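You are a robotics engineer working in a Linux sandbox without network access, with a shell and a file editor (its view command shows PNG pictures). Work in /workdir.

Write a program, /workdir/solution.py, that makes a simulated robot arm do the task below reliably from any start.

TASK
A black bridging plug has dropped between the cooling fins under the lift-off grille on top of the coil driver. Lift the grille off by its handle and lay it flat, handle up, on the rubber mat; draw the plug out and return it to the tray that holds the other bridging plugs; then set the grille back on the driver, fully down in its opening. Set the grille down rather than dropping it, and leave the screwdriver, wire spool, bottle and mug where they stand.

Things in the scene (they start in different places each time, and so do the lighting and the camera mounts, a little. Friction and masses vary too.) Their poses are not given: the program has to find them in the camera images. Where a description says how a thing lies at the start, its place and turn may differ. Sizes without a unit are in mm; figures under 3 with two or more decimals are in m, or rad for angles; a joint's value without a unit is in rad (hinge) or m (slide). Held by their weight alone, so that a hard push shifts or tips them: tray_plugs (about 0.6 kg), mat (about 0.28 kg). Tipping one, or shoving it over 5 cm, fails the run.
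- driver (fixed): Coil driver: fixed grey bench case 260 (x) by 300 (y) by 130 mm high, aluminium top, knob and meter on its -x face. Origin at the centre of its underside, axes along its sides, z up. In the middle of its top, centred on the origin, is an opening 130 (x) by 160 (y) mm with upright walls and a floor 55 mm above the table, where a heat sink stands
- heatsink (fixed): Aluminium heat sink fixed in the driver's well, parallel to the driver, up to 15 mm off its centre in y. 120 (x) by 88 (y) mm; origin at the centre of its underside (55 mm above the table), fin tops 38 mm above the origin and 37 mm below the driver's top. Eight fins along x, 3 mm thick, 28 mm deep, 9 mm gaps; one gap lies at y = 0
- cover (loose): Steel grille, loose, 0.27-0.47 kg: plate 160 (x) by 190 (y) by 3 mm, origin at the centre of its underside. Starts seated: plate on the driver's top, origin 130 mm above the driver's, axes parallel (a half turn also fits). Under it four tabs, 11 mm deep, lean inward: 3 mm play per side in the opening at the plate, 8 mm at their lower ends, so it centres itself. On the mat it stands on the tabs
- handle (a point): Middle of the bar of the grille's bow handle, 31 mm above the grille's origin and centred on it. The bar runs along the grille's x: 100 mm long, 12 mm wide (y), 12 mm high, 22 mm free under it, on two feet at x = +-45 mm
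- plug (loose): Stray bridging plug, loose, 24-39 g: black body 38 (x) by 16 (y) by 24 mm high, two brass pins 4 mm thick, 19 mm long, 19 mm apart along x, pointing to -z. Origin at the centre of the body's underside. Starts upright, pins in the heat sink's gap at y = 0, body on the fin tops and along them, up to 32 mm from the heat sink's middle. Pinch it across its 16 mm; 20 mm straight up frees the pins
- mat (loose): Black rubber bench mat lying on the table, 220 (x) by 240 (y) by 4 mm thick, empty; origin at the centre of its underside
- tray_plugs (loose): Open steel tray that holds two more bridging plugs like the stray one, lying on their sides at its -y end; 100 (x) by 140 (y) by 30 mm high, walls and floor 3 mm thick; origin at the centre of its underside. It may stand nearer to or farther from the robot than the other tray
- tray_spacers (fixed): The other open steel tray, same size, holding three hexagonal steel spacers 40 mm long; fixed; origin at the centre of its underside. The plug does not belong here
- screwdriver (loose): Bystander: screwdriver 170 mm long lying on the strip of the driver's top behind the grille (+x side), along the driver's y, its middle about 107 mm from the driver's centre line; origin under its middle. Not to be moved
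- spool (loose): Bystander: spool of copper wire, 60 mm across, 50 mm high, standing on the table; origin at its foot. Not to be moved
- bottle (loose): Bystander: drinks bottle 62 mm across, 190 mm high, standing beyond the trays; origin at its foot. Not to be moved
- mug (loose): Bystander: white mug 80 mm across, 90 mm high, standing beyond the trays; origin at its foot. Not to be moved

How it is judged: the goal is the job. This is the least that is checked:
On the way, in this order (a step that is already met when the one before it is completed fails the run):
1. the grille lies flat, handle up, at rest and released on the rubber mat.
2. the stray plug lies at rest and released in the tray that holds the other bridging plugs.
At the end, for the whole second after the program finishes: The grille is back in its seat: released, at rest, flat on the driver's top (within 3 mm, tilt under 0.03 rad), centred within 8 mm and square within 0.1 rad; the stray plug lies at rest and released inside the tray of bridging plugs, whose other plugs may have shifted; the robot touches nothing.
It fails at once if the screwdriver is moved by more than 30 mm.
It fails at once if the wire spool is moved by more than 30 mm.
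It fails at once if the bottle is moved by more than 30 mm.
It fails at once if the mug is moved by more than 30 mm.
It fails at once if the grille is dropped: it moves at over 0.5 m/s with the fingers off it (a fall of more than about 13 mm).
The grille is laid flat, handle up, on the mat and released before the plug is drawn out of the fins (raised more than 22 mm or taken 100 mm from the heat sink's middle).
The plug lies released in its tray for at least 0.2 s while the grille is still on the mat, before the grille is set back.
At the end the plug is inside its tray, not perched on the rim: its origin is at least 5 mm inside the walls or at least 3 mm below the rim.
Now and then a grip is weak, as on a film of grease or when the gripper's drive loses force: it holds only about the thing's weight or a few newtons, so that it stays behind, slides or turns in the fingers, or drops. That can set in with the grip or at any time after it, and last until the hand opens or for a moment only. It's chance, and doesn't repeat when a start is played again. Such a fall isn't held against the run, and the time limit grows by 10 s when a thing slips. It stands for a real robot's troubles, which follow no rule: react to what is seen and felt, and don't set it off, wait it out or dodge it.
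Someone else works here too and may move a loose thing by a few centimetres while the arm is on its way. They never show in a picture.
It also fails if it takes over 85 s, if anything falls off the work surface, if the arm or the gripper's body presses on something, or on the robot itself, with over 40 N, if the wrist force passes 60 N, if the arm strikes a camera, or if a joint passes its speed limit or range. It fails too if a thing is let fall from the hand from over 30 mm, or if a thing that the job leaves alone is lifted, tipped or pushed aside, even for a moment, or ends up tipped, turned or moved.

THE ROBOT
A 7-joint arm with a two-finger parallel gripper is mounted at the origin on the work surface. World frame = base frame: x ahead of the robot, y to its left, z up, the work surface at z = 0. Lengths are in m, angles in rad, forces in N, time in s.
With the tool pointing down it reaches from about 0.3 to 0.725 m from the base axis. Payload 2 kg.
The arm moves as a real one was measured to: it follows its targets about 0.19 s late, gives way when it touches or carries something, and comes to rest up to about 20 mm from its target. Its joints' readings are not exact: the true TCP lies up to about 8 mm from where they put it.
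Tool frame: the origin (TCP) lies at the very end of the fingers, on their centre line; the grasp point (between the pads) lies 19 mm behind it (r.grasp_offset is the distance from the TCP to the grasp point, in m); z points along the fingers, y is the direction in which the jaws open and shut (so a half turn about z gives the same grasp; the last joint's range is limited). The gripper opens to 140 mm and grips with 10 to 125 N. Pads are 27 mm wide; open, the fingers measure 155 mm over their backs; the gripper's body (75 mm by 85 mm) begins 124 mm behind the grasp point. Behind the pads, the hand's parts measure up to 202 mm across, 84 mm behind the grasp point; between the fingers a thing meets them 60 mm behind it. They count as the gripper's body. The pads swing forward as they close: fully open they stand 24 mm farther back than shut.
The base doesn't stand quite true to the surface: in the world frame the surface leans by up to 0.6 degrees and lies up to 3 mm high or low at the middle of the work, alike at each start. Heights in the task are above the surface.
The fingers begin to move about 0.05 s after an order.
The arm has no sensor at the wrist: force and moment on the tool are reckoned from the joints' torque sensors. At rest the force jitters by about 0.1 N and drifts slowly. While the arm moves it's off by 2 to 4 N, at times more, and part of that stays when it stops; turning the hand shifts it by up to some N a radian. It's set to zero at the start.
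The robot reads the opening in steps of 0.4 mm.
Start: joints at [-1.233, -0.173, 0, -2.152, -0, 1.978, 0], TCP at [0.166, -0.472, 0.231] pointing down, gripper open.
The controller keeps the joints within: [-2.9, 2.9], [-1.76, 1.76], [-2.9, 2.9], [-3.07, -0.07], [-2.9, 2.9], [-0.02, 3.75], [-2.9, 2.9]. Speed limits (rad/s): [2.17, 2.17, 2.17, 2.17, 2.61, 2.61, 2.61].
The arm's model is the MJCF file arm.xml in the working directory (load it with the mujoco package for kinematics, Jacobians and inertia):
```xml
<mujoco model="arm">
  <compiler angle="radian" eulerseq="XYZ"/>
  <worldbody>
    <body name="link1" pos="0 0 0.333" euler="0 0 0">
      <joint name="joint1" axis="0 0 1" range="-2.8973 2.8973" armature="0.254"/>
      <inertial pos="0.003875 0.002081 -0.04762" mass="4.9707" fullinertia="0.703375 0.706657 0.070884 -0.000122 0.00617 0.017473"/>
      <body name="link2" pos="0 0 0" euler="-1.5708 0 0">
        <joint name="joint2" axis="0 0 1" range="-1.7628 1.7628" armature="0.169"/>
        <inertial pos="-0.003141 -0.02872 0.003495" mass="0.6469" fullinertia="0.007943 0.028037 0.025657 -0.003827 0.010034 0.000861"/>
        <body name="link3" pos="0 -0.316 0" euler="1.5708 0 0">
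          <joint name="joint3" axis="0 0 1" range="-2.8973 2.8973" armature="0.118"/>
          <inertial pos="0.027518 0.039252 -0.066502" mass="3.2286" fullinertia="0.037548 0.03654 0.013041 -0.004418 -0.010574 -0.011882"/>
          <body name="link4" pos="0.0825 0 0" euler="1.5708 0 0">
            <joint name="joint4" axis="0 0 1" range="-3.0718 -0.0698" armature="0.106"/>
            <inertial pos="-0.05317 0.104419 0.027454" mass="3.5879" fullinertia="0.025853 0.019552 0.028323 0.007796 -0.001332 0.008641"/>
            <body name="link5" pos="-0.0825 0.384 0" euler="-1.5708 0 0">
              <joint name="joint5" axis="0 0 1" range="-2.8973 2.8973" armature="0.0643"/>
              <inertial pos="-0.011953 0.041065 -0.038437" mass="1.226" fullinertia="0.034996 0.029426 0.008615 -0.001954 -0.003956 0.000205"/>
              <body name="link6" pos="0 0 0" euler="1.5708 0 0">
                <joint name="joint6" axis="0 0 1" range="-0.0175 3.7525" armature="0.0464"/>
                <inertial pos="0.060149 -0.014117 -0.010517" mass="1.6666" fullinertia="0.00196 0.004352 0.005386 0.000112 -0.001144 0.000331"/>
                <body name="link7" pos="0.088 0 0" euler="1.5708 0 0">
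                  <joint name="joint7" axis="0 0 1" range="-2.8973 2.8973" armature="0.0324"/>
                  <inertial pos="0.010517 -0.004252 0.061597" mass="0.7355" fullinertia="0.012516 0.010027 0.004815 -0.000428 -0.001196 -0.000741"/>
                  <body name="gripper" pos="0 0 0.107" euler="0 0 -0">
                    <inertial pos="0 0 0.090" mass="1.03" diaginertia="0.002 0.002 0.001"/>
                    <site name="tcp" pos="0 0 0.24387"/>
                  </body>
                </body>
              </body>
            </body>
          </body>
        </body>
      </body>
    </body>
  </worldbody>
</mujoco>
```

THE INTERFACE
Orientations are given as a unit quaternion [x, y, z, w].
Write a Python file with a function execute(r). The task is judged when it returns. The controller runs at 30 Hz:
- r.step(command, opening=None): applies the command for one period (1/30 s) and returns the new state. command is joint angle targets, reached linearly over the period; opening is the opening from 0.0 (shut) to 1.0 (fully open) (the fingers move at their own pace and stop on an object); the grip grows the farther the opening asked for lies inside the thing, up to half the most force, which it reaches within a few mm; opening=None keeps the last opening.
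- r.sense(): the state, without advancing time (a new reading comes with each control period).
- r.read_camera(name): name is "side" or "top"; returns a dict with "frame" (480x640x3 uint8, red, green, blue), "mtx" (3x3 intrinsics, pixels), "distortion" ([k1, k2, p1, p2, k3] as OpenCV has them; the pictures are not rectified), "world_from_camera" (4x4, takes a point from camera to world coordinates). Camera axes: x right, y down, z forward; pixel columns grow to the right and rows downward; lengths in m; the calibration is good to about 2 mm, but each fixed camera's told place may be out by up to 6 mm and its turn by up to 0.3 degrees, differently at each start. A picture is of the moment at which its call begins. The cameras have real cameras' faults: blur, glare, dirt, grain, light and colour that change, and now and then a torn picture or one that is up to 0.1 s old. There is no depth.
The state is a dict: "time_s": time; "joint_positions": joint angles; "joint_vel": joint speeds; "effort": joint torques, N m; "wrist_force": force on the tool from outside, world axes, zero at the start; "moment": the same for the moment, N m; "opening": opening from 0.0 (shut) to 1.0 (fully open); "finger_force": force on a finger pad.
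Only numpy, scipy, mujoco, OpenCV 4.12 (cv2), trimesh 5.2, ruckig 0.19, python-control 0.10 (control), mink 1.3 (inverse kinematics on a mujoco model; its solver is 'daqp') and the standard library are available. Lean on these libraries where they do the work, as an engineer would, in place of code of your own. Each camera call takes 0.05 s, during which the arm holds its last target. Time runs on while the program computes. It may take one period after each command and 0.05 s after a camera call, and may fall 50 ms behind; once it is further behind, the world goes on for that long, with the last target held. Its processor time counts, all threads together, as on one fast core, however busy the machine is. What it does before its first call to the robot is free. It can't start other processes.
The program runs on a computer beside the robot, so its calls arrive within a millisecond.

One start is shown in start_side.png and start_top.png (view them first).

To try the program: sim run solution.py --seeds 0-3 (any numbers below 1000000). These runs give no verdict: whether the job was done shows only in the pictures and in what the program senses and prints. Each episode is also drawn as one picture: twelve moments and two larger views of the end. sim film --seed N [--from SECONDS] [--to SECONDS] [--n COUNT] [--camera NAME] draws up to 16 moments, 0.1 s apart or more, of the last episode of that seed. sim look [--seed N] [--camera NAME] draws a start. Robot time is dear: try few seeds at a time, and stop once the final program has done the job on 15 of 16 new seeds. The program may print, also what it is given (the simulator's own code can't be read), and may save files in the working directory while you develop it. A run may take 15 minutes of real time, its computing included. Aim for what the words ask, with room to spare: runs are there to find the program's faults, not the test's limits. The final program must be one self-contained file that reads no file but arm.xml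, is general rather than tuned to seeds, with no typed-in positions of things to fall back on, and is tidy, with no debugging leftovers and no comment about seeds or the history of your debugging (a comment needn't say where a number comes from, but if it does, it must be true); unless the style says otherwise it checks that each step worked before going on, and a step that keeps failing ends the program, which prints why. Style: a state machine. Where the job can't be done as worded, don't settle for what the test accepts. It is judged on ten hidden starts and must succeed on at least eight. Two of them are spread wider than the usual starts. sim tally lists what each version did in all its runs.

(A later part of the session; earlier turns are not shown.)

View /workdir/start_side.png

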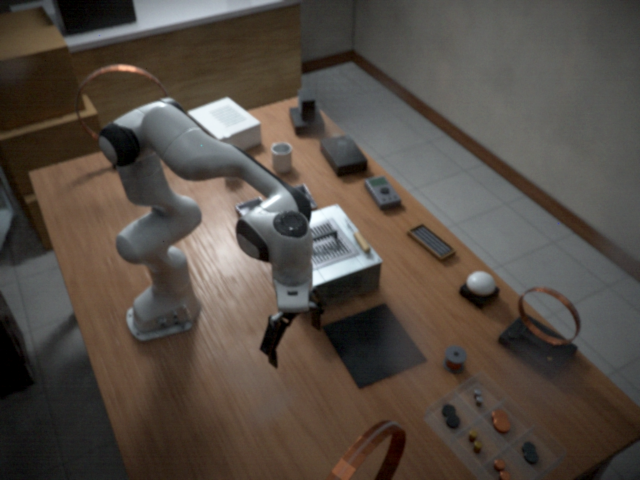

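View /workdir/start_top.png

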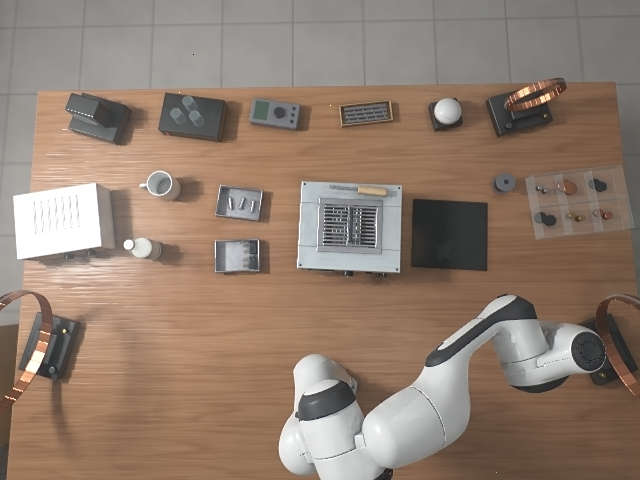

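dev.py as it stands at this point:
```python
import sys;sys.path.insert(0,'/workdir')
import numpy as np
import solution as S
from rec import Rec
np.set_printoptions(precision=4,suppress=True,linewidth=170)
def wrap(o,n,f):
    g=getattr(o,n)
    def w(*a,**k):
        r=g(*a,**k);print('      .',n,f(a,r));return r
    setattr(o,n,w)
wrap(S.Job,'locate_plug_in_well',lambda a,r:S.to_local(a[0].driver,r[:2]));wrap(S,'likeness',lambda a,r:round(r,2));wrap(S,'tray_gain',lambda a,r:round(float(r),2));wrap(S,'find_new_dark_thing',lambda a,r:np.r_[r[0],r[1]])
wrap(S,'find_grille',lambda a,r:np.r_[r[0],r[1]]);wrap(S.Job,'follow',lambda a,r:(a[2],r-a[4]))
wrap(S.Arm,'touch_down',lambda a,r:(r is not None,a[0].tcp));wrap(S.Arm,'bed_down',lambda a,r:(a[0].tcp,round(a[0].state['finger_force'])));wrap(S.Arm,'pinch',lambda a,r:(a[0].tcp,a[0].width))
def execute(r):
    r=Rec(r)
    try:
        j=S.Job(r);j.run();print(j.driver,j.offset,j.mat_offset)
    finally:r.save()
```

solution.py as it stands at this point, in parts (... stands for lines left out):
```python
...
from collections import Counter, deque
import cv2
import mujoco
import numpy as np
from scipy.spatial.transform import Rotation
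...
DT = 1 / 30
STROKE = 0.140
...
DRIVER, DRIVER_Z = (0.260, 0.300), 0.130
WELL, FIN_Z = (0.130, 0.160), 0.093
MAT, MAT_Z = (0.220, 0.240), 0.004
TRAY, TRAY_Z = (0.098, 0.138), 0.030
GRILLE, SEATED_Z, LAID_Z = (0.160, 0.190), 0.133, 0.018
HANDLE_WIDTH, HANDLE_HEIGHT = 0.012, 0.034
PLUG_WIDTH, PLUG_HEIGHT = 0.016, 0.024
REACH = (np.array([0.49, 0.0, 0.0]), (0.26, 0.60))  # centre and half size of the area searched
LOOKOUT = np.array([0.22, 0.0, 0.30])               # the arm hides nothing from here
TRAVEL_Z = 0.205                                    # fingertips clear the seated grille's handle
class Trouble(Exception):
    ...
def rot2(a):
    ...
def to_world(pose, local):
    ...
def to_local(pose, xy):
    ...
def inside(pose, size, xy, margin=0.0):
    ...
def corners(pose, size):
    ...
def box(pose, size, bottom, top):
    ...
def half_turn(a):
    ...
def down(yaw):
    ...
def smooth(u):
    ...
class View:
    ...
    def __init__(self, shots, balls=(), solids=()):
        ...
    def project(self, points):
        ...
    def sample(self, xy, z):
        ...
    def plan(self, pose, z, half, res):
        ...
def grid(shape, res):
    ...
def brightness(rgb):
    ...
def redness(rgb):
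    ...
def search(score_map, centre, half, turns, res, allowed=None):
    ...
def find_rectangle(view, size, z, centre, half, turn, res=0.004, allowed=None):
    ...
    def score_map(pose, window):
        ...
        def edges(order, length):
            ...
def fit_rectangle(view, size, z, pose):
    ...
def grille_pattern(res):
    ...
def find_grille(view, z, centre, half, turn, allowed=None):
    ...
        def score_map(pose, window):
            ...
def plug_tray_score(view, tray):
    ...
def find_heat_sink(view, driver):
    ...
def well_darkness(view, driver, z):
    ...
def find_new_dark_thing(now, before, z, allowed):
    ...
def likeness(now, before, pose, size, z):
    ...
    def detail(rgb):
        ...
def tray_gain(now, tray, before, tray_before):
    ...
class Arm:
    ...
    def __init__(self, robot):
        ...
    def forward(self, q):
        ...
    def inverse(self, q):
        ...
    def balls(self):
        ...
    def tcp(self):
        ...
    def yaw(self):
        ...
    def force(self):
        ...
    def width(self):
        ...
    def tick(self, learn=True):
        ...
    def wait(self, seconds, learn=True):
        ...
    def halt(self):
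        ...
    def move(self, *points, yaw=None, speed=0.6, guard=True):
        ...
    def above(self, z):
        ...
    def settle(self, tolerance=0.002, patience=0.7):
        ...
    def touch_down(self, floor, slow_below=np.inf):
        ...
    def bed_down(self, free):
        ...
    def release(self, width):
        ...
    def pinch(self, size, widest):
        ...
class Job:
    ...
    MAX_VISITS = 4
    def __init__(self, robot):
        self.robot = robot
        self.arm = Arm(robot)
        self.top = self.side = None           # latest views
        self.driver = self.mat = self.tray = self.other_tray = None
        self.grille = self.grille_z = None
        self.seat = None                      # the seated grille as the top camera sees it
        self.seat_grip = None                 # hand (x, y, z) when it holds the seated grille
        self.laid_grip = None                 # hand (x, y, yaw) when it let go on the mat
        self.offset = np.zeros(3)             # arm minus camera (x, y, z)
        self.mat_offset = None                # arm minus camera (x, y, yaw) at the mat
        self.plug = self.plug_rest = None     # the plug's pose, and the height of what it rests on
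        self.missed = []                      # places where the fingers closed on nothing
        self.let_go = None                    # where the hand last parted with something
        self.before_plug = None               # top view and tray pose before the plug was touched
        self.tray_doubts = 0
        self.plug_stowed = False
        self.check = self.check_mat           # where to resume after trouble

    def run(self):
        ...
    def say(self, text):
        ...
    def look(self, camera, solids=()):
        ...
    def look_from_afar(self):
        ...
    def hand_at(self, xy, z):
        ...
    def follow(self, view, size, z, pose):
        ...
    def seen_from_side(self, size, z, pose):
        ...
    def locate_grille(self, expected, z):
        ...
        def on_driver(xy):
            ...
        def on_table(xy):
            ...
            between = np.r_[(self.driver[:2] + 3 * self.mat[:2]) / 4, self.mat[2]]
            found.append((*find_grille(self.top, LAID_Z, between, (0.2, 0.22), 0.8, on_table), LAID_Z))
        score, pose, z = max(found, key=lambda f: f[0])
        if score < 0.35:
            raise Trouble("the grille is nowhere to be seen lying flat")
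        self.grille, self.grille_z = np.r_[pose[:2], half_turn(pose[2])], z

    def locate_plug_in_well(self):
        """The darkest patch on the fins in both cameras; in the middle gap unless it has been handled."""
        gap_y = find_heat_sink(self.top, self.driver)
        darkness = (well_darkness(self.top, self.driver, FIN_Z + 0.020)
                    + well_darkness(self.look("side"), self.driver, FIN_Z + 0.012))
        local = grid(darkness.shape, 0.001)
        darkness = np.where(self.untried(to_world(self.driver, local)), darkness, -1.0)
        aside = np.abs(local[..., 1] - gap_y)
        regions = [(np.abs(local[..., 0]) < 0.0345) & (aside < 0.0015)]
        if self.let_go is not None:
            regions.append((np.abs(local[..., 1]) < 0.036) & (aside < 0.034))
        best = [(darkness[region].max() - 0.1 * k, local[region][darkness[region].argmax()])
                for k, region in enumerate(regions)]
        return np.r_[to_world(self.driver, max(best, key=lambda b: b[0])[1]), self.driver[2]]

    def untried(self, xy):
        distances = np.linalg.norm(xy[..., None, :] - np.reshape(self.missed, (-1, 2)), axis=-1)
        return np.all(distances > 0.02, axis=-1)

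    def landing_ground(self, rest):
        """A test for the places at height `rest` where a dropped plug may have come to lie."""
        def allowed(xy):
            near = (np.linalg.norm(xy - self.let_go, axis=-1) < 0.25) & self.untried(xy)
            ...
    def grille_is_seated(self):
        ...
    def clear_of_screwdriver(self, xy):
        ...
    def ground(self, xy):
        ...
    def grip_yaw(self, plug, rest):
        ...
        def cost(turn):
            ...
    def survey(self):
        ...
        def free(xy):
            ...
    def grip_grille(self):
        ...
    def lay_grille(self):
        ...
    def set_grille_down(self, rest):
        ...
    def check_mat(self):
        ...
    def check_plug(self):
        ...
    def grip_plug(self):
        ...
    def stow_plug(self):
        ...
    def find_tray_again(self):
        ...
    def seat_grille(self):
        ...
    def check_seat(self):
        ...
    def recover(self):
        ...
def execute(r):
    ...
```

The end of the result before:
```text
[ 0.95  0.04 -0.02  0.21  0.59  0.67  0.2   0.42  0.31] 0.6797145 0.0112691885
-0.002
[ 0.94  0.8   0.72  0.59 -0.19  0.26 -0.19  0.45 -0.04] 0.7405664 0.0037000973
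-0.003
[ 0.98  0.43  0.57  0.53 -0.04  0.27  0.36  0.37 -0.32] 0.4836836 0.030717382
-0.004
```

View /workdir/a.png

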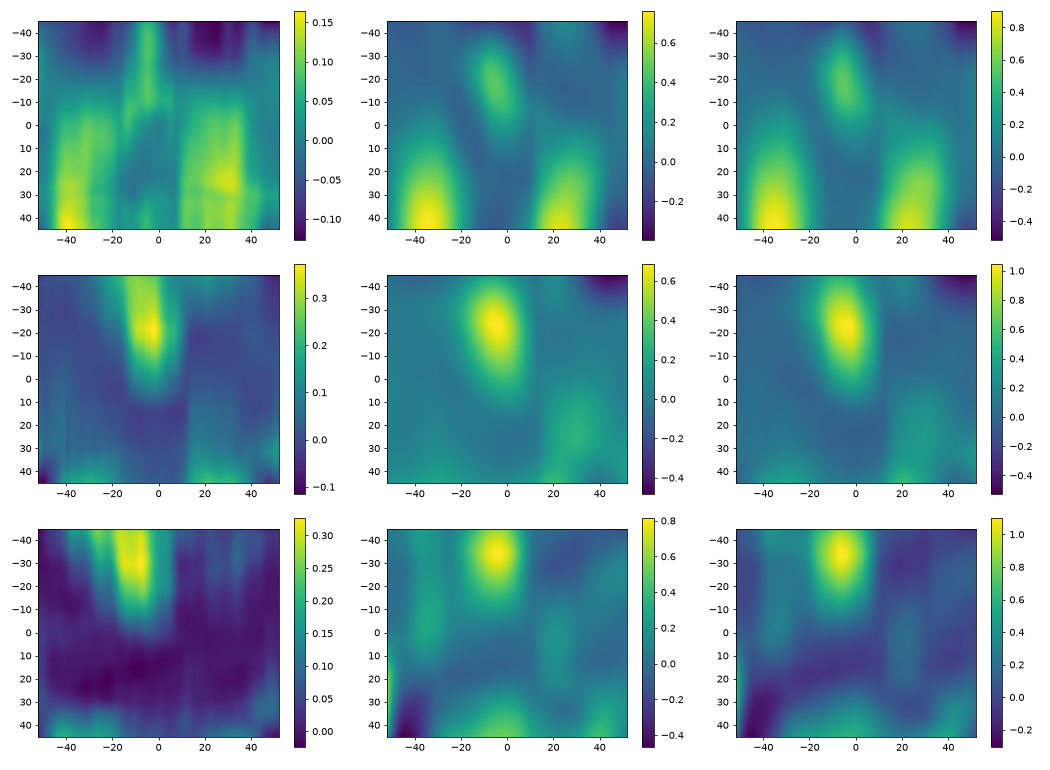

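```bash
cd /workdir; cat > ed.py <<'E'
class Ed:
    def __init__(s,f='solution.py'):s.f=f;s.s=open(f).read()
    def rp(s,a,b):
        assert s.s.count(a)==1,(s.s.count(a),a);s.s=s.s.replace(a,b)
    def between(s,a,b,new):
        i=s.s.index(a);j=s.s.index(b,i);s.s=s.s[:i]+new+s.s[j:]
    def save(s):open(s.f,'w').write(s.s)
E
python - <<'E'
from ed import Ed
e=Ed()
e.rp("< 0.65:","< 0.8:")
e.between("    def locate_plug_in_well","    def untried",'''    def locate_plug_in_well(self):
        """The darkest patch along the middle gap in both cameras, unless one has newly appeared elsewhere."""
        gap_y = find_heat_sink(self.top, self.driver)
        darkness = (well_darkness(self.top, self.driver, FIN_Z + 0.020)
                    + well_darkness(self.look("side"), self.driver, FIN_Z + 0.012))
        if self.first_darkness is None:
            self.first_darkness = darkness
        local = grid(darkness.shape, 0.001)
        untried, aside = self.untried(to_world(self.driver, local)), np.abs(local[..., 1] - gap_y)
        score = np.where(untried & (np.abs(local[..., 1]) < 0.037), darkness - self.first_darkness, -np.inf)
        if score.max() < 0.25:
            score = np.where(untried & (np.abs(local[..., 0]) < 0.0335) & (aside < 0.0005), darkness, -np.inf)
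        if not np.isfinite(score.max()):
            raise Trouble("the plug is nowhere to be found")
        place = local[np.unravel_index(score.argmax(), score.shape)]
        return np.r_[to_world(self.driver, place), self.driver[2]]

''')
e.rp("        self.tray_doubts = 0\n","        self.first_darkness = None            # the well's dark patches at that time\n        self.tray_doubts = 0\n")
e.save()
E
sim run dev.py --seeds 10-15
```

```text
seed 10: ran (44.73 s, 0.94 s of it while the program computed)
  peaks (forces smoothed over 0.04 s; joint_speed as a share of its limit): {'wrist_N': 12.9, 'joint_speed': 0.76}
  printed:
      0.0 s  survey
          . find_grille [ 0.8145  0.6111  0.0457 -0.1416]
      0.0 s  grip_grille
          . follow ((0.22, 0.24), array([ 0.0001, -0.    , -0.0003]))
          . touch_down (True, array([0.6111, 0.0447, 0.1351]))
          . pinch (array([0.6117, 0.0395, 0.1433]), 0.009825)
      8.3 s  lay_grille
          . follow ((0.22, 0.24), array([ 0.0003,  0.0001, -0.    ]))
          . touch_down (True, array([ 0.4152, -0.257 ,  0.0257]))
          . bed_down (array([ 0.415 , -0.2569,  0.0256]), 17)
     13.9 s  check_mat
          . find_grille [ 0.8444  0.4151 -0.247   0.0486]
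          . follow ((0.22, 0.24), array([-0.   , -0.   , -0.001]))
     16.0 s  check_plug
          . follow ((0.098, 0.138), array([-0.0001,  0.    , -0.002 ]))
          . locate_plug_in_well [ 0.022 -0.011]
     16.0 s  grip_plug
          . touch_down (False, array([0.6317, 0.0257, 0.1042]))
          . pinch (array([0.6322, 0.0255, 0.1046]), 0.012969)
     20.6 s  stow_plug
          . likeness 0.99
          . touch_down (True, array([0.5391, 0.3306, 0.0328]))
     26.9 s  check_plug
          . follow ((0.098, 0.138), array([-0.0001, -0.0005,  0.0028]))
          . tray_gain 0.78
          . find_new_dark_thing [ 0.0088  0.3251  0.3669 -0.8493]
          . find_new_dark_thing [0.0058 0.557  0.0816 1.485 ]
     29.3 s  check_seat
          . find_grille [ 0.8437  0.4151 -0.247   0.0486]
     29.3 s  grip_grille
          . follow ((0.16, 0.19), array([-0.0005, -0.0024,  0.0025]))
          . touch_down (True, array([ 0.4144, -0.2575,  0.0176]))
          . pinch (array([ 0.4174, -0.2572,  0.0246]), 0.009825)
     35.3 s  seat_grille
          . touch_down (True, array([0.6137, 0.0402, 0.1416]))
          . bed_down (array([0.615 , 0.0401, 0.1415]), 18)
     41.1 s  check_seat
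          . find_grille [ 0.8065  0.6124  0.048  -0.1416]
     43.2 s  Done: the plug is in its tray and the grille is seated.
    [ 0.6109  0.0447 -0.1416] [ 0.0007 -0.0052  0.0061] [-0.0001 -0.0099  0.024 ]
    data/r_2763268.pkl
seed 11: ran (50.08 s, 0.86 s of it while the program computed)
  peaks (forces smoothed over 0.04 s; joint_speed as a share of its limit): {'wrist_N': 10.11, 'joint_speed': 0.76}
  printed:
      0.0 s  survey
          . find_grille [ 0.6999  0.5641  0.1449 -0.184 ]
      0.0 s  grip_grille
          . follow ((0.22, 0.24), array([-0.0001, -0.0002,  0.0017]))
          . touch_down (True, array([0.5642, 0.1458, 0.1346]))
          . pinch (array([0.5674, 0.146 , 0.1414]), 0.009825)
      7.4 s  lay_grille
          . follow ((0.22, 0.24), array([-0.0001,  0.0002, -0.0004]))
          . touch_down (True, array([ 0.3702, -0.3196,  0.031 ]))
          . bed_down (array([ 0.3697, -0.3195,  0.0293]), 20)
     13.4 s  check_mat
          . find_grille [ 0.8684  0.3713 -0.3159 -0.0163]
          . follow ((0.22, 0.24), array([ 0.0001,  0.0001, -0.0011]))
     15.5 s  check_plug
          . follow ((0.098, 0.138), array([-0.0001,  0.    ,  0.001 ]))
          . locate_plug_in_well [-0.023  0.011]
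     15.5 s  grip_plug
          . touch_down (False, array([0.5466, 0.1613, 0.1035]))
          . pinch (array([0.5471, 0.1614, 0.1038]), 0.012969)
     20.1 s  stow_plug
          . likeness 0.96
          . touch_down (True, array([0.532 , 0.4329, 0.0334]))
     26.2 s  check_plug
          . follow ((0.098, 0.138), array([ 0.001 , -0.0017, -0.022 ]))
          . tray_gain 0.08
          . find_new_dark_thing [0.1049 0.3026 0.3743 0.3342]
          . find_new_dark_thing [0.0356 0.4572 0.1932 1.5027]
          . locate_plug_in_well [0.004 0.011]
     28.8 s  grip_plug
          . touch_down (False, array([0.5729, 0.156 , 0.1035]))
     33.6 s  grip_plug failed: the fingers closed to 0 mm
     33.6 s  recover
     34.1 s  check_plug
          . follow ((0.098, 0.138), array([-0.0006,  0.0012,  0.0248]))
          . tray_gain 0.16
          . find_new_dark_thing [0.0402 0.486  0.3564 1.2421]
          . find_new_dark_thing [0.0271 0.4655 0.3213 1.1262]
          . locate_plug_in_well [-0.016  0.011]
     36.2 s  grip_plug
          . touch_down (False, array([0.5535, 0.1603, 0.1034]))
     40.9 s  grip_plug failed: the fingers closed to 0 mm
     40.9 s  recover
     41.4 s  check_plug
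          . follow ((0.098, 0.138), array([0.0006, 0.0004, 0.0051]))
          . tray_gain 0.15
          . find_new_dark_thing [0.0413 0.4835 0.355  1.2903]
          . find_new_dark_thing [0.0318 0.4434 0.244  1.4108]
          . locate_plug_in_well [0.033 0.011]
     43.4 s  grip_plug
          . touch_down (False, array([0.6017, 0.1509, 0.1034]))
     48.2 s  grip_plug failed: the fingers closed to 0 mm
     48.2 s  recover
    Giving up: check_plug keeps failing.
    [ 0.5643  0.1459 -0.184 ] [0.0031 0.0001 0.0056] [-0.0016 -0.0036  0.024 ]
    data/r_2464025.pkl
seed 12: ran (45.61 s, 0.86 s of it while the program computed)
  peaks (forces smoothed over 0.04 s; joint_speed as a share of its limit): {'wrist_N': 9.73, 'joint_speed': 0.76}
  printed:
      0.0 s  survey
          . find_grille [ 0.7713  0.5341  0.1492 -0.1294]
      0.0 s  grip_grille
          . follow ((0.22, 0.24), array([-0.    ,  0.    ,  0.0002]))
          . touch_down (True, array([0.5333, 0.1495, 0.1344]))
          . pinch (array([0.5343, 0.1436, 0.1429]), 0.009825)
      8.3 s  lay_grille
          . follow ((0.22, 0.24), array([-0.0001,  0.0008,  0.0046]))
          . touch_down (True, array([ 0.5848, -0.3276,  0.0286]))
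          . bed_down (array([ 0.5849, -0.3275,  0.0282]), 18)
     14.1 s  check_mat
          . find_grille [ 0.8619  0.5861 -0.3172  0.0998]
          . follow ((0.22, 0.24), array([-0.0001, -0.0001,  0.0008]))
     16.6 s  check_plug
          . follow ((0.098, 0.138), array([-0.0005,  0.0001, -0.0148]))
          . locate_plug_in_well [-0.026 -0.009]
     16.6 s  grip_plug
          . touch_down (False, array([0.5072, 0.1384, 0.1034]))
          . pinch (array([0.5077, 0.1385, 0.1036]), 0.012969)
     21.0 s  stow_plug
          . likeness 0.97
          . touch_down (True, array([0.3846, 0.4075, 0.0319]))
     27.3 s  check_plug
          . follow ((0.098, 0.138), array([ 0.0001, -0.0001,  0.0018]))
          . tray_gain 0.84
          . find_new_dark_thing [0.0259 0.4208 0.5371 0.2981]
          . find_new_dark_thing [0.0242 0.4726 0.1758 0.6479]
     29.7 s  check_seat
          . find_grille [ 0.8617  0.5861 -0.3172  0.0998]
     29.7 s  grip_grille
          . follow ((0.16, 0.19), array([-0.0016, -0.0022,  0.0083]))
          . touch_down (True, array([ 0.5846, -0.3271,  0.0201]))
          . pinch (array([ 0.5878, -0.3278,  0.0271]), 0.009825)
     36.0 s  seat_grille
          . touch_down (True, array([0.5359, 0.1445, 0.141 ]))
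          . bed_down (array([0.5375, 0.1445, 0.1409]), 18)
     42.2 s  check_seat
          . find_grille [ 0.7696  0.5344  0.1517 -0.1294]
     44.2 s  Done: the plug is in its tray and the grille is seated.
    [ 0.5331  0.1493 -0.1294] [ 0.0012 -0.0058  0.0054] [-0.0012 -0.0103  0.024 ]
    data/r_2580170.pkl
seed 13: ran (82.32 s, 0.87 s of it while the program computed)
  peaks (forces smoothed over 0.04 s; joint_speed as a share of its limit): {'wrist_N': 10.83, 'joint_speed': 0.76}; upsets: ['mat was moved 32 mm at 9.5 s']
  printed:
      0.0 s  survey
          . find_grille [ 0.773   0.652   0.0613 -0.0975]
      0.0 s  grip_grille
          . follow ((0.22, 0.24), array([ 0.0002, -0.0002,  0.0013]))
          . touch_down (True, array([0.6515, 0.0634, 0.1356]))
          . pinch (array([0.6521, 0.0537, 0.1439]), 0.009431999999999998)
      8.3 s  lay_grille
          . follow ((0.22, 0.24), array([-0.0166, -0.0258, -0.0018]))
     11.0 s  the mat has been moved
          . touch_down (True, array([ 0.582 , -0.2888,  0.028 ]))
          . bed_down (array([ 0.5822, -0.2887,  0.0277]), 18)
     14.5 s  check_mat
          . find_grille [ 0.8372  0.5845 -0.2764 -0.1409]
          . follow ((0.22, 0.24), array([-0.0011, -0.0012,  0.0008]))
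     16.9 s  check_plug
          . follow ((0.098, 0.138), array([ 0.0003,  0.0006, -0.0097]))
          . locate_plug_in_well [-0.029  0.013]
     16.9 s  grip_plug
          . touch_down (False, array([0.6243, 0.0693, 0.1047]))
          . pinch (array([0.6248, 0.0695, 0.105 ]), 0.012576)
     21.4 s  stow_plug
          . likeness 0.94
          . touch_down (True, array([0.6181, 0.337 , 0.0342]))
     27.6 s  check_plug
          . follow ((0.098, 0.138), array([-0.0003,  0.0014, -0.0054]))
          . tray_gain 0.76
          . find_new_dark_thing [0.0121 0.5704 0.5778 0.1975]
          . find_new_dark_thing [0.0225 0.5842 0.114  0.425 ]
     30.2 s  check_seat
          . find_grille [ 0.8342  0.5845 -0.2764 -0.1409]
     30.2 s  grip_grille
          . follow ((0.16, 0.19), array([-0.0008, -0.0018, -0.0007]))
          . touch_down (True, array([ 0.5819, -0.2892,  0.0197]))
          . pinch (array([ 0.5856, -0.2899,  0.0265]), 0.009825)
     36.5 s  seat_grille
          . touch_down (True, array([0.654 , 0.0544, 0.142 ]))
          . bed_down (array([0.6552, 0.0544, 0.1419]), 18)
     42.3 s  check_seat
          . find_grille [ 0.7729  0.6536  0.0671 -0.0975]
     44.5 s  grip_grille
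          . touch_down (True, array([0.6539, 0.0574, 0.1356]))
          . pinch (array([0.6549, 0.053 , 0.1434]), 0.009825)
     51.2 s  seat_grille
          . touch_down (True, array([0.6529, 0.0537, 0.143 ]))
          . bed_down (array([0.6535, 0.0537, 0.1429]), 18)
     55.5 s  check_seat
          . find_grille [ 0.7827  0.6525  0.0662 -0.0855]
     57.7 s  grip_grille
          . touch_down (True, array([0.6529, 0.0574, 0.1357]))
          . pinch (array([0.6542, 0.0537, 0.1434]), 0.009825)
     64.4 s  seat_grille
          . touch_down (True, array([0.6528, 0.0539, 0.1432]))
          . bed_down (array([0.6535, 0.054 , 0.143 ]), 18)
     68.7 s  check_seat
          . find_grille [ 0.7839  0.6525  0.0662 -0.0855]
     70.8 s  grip_grille
          . touch_down (True, array([0.6513, 0.056 , 0.1356]))
          . pinch (array([0.6553, 0.0541, 0.1424]), 0.009825)
     76.7 s  seat_grille
          . touch_down (True, array([0.6533, 0.0534, 0.1419]))
          . bed_down (array([0.654 , 0.0532, 0.1418]), 18)
    Giving up: check_seat keeps failing.
    [ 0.6512  0.0634 -0.0975] [ 0.0009 -0.0097  0.0066] [-0.0023 -0.0123  0.024 ]
    data/r_2745199.pkl
seed 14: ran (45.27 s, 0.78 s of it while the program computed)
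  peaks (forces smoothed over 0.04 s; joint_speed as a share of its limit): {'wrist_N': 11.19, 'joint_speed': 0.76}
  printed:
      0.0 s  survey
          . find_grille [ 0.7783  0.6365 -0.0376  0.1492]
      0.0 s  grip_grille
          . follow ((0.22, 0.24), array([ 0.0002, -0.    , -0.0006]))
          . touch_down (True, array([ 0.6368, -0.0377,  0.1355]))
          . pinch (array([ 0.6387, -0.0476,  0.1444]), 0.009431999999999998)
      7.8 s  lay_grille
          . follow ((0.22, 0.24), array([ 0.    ,  0.0011, -0.0015]))
          . touch_down (True, array([ 0.3904, -0.3799,  0.0269]))
          . bed_down (array([ 0.3905, -0.3799,  0.0267]), 18)
     13.5 s  check_mat
          . find_grille [ 0.8597  0.391  -0.3711  0.0242]
          . follow ((0.22, 0.24), array([-0.0003, -0.0001,  0.0015]))
     15.8 s  check_plug
          . follow ((0.098, 0.138), array([0.0002, 0.0015, 0.0172]))
          . locate_plug_in_well [0.01  0.002]
     15.8 s  grip_plug
          . touch_down (False, array([ 0.6477, -0.044 ,  0.1047]))
          . pinch (array([ 0.6481, -0.0441,  0.105 ]), 0.012969)
     21.1 s  stow_plug
          . likeness 0.98
          . touch_down (True, array([0.4166, 0.2479, 0.0313]))
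     27.6 s  check_plug
          . follow ((0.098, 0.138), array([ 0.0002, -0.0001,  0.0185]))
          . tray_gain 0.69
          . find_new_dark_thing [0.0401 0.5314 0.4508 1.0412]
          . find_new_dark_thing [ 0.0257  0.5139  0.0334 -1.5622]
     29.7 s  check_seat
          . find_grille [ 0.8557  0.391  -0.3711  0.0242]
     29.7 s  grip_grille
          . follow ((0.16, 0.19), array([-0.0009, -0.0021,  0.0059]))
          . touch_down (True, array([ 0.3901, -0.3796,  0.0179]))
          . pinch (array([ 0.3925, -0.3809,  0.0246]), 0.009825)
     35.8 s  seat_grille
          . touch_down (True, array([ 0.6408, -0.0471,  0.1419]))
          . bed_down (array([ 0.6414, -0.0466,  0.1415]), 19)
     41.7 s  check_seat
          . find_grille [ 0.7516  0.6373 -0.036   0.1612]
     43.8 s  Done: the plug is in its tray and the grille is seated.
    [ 0.6365 -0.0376  0.1492] [ 0.0022 -0.01    0.0065] [-0.0006 -0.0088  0.024 ]
    data/r_2706648.pkl
seed 15: ran (44.42 s, 0.83 s of it while the program computed)
  peaks (forces smoothed over 0.04 s; joint_speed as a share of its limit): {'wrist_N': 11.3, 'joint_speed': 0.76}
  printed:
      0.0 s  survey
          . find_grille [ 0.7988  0.5657  0.02   -0.1809]
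      0.0 s  grip_grille
          . follow ((0.22, 0.24), array([0.0001, 0.0001, 0.0008]))
          . touch_down (True, array([0.5649, 0.0191, 0.1345]))
          . pinch (array([0.565, 0.011, 0.143]), 0.009825)
      8.2 s  lay_grille
          . follow ((0.22, 0.24), array([0.0006, 0.0019, 0.0013]))
          . touch_down (True, array([ 0.5571, -0.2945,  0.028 ]))
          . bed_down (array([ 0.5571, -0.2945,  0.0277]), 17)
     13.4 s  check_mat
          . find_grille [ 0.8374  0.5599 -0.2844 -0.1033]
          . follow ((0.22, 0.24), array([ 0.    , -0.0002, -0.0004]))
     15.8 s  check_plug
          . follow ((0.098, 0.138), array([ 0.0001, -0.    , -0.0037]))
          . locate_plug_in_well [-0.01  -0.011]
     15.8 s  grip_plug
          . touch_down (False, array([0.5532, 0.0019, 0.1037]))
          . pinch (array([0.5537, 0.0019, 0.104 ]), 0.012969)
     20.2 s  stow_plug
          . likeness 0.95
          . touch_down (True, array([0.5227, 0.3336, 0.0331]))
     26.6 s  check_plug
          . follow ((0.098, 0.138), array([-0.0001, -0.0001,  0.0051]))
          . tray_gain 0.78
          . find_new_dark_thing [ 0.0039  0.595   0.5466 -0.8512]
          . find_new_dark_thing [0.0036 0.503  0.0839 1.27  ]
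     29.0 s  check_seat
          . find_grille [ 0.8377  0.5599 -0.2844 -0.1033]
     29.0 s  grip_grille
          . follow ((0.16, 0.19), array([-0.0008, -0.0019,  0.0087]))
          . touch_down (True, array([ 0.5567, -0.2947,  0.0196]))
          . pinch (array([ 0.5602, -0.2953,  0.0266]), 0.009825)
     35.2 s  seat_grille
          . touch_down (True, array([0.5674, 0.011 , 0.1413]))
          . bed_down (array([0.5689, 0.0112, 0.1412]), 18)
     41.0 s  check_seat
          . find_grille [ 0.8024  0.5674  0.0207 -0.1809]
     43.0 s  Done: the plug is in its tray and the grille is seated.
    [ 0.5646  0.0192 -0.1809] [ 0.0004 -0.0082  0.0055] [-0.0028 -0.0101  0.024 ]
    data/r_2468876.pkl
seed 10 drawn, picture: /workdir/pics/film_19_10.png
seed 11 drawn, picture: /workdir/pics/film_19_11.png
seed 12 drawn, picture: /workdir/pics/film_19_12.png
seed 13 drawn, picture: /workdir/pics/film_19_13.png
seed 14 drawn, picture: /workdir/pics/film_19_14.png
seed 15 drawn, picture: /workdir/pics/film_19_15.png
6 run
```

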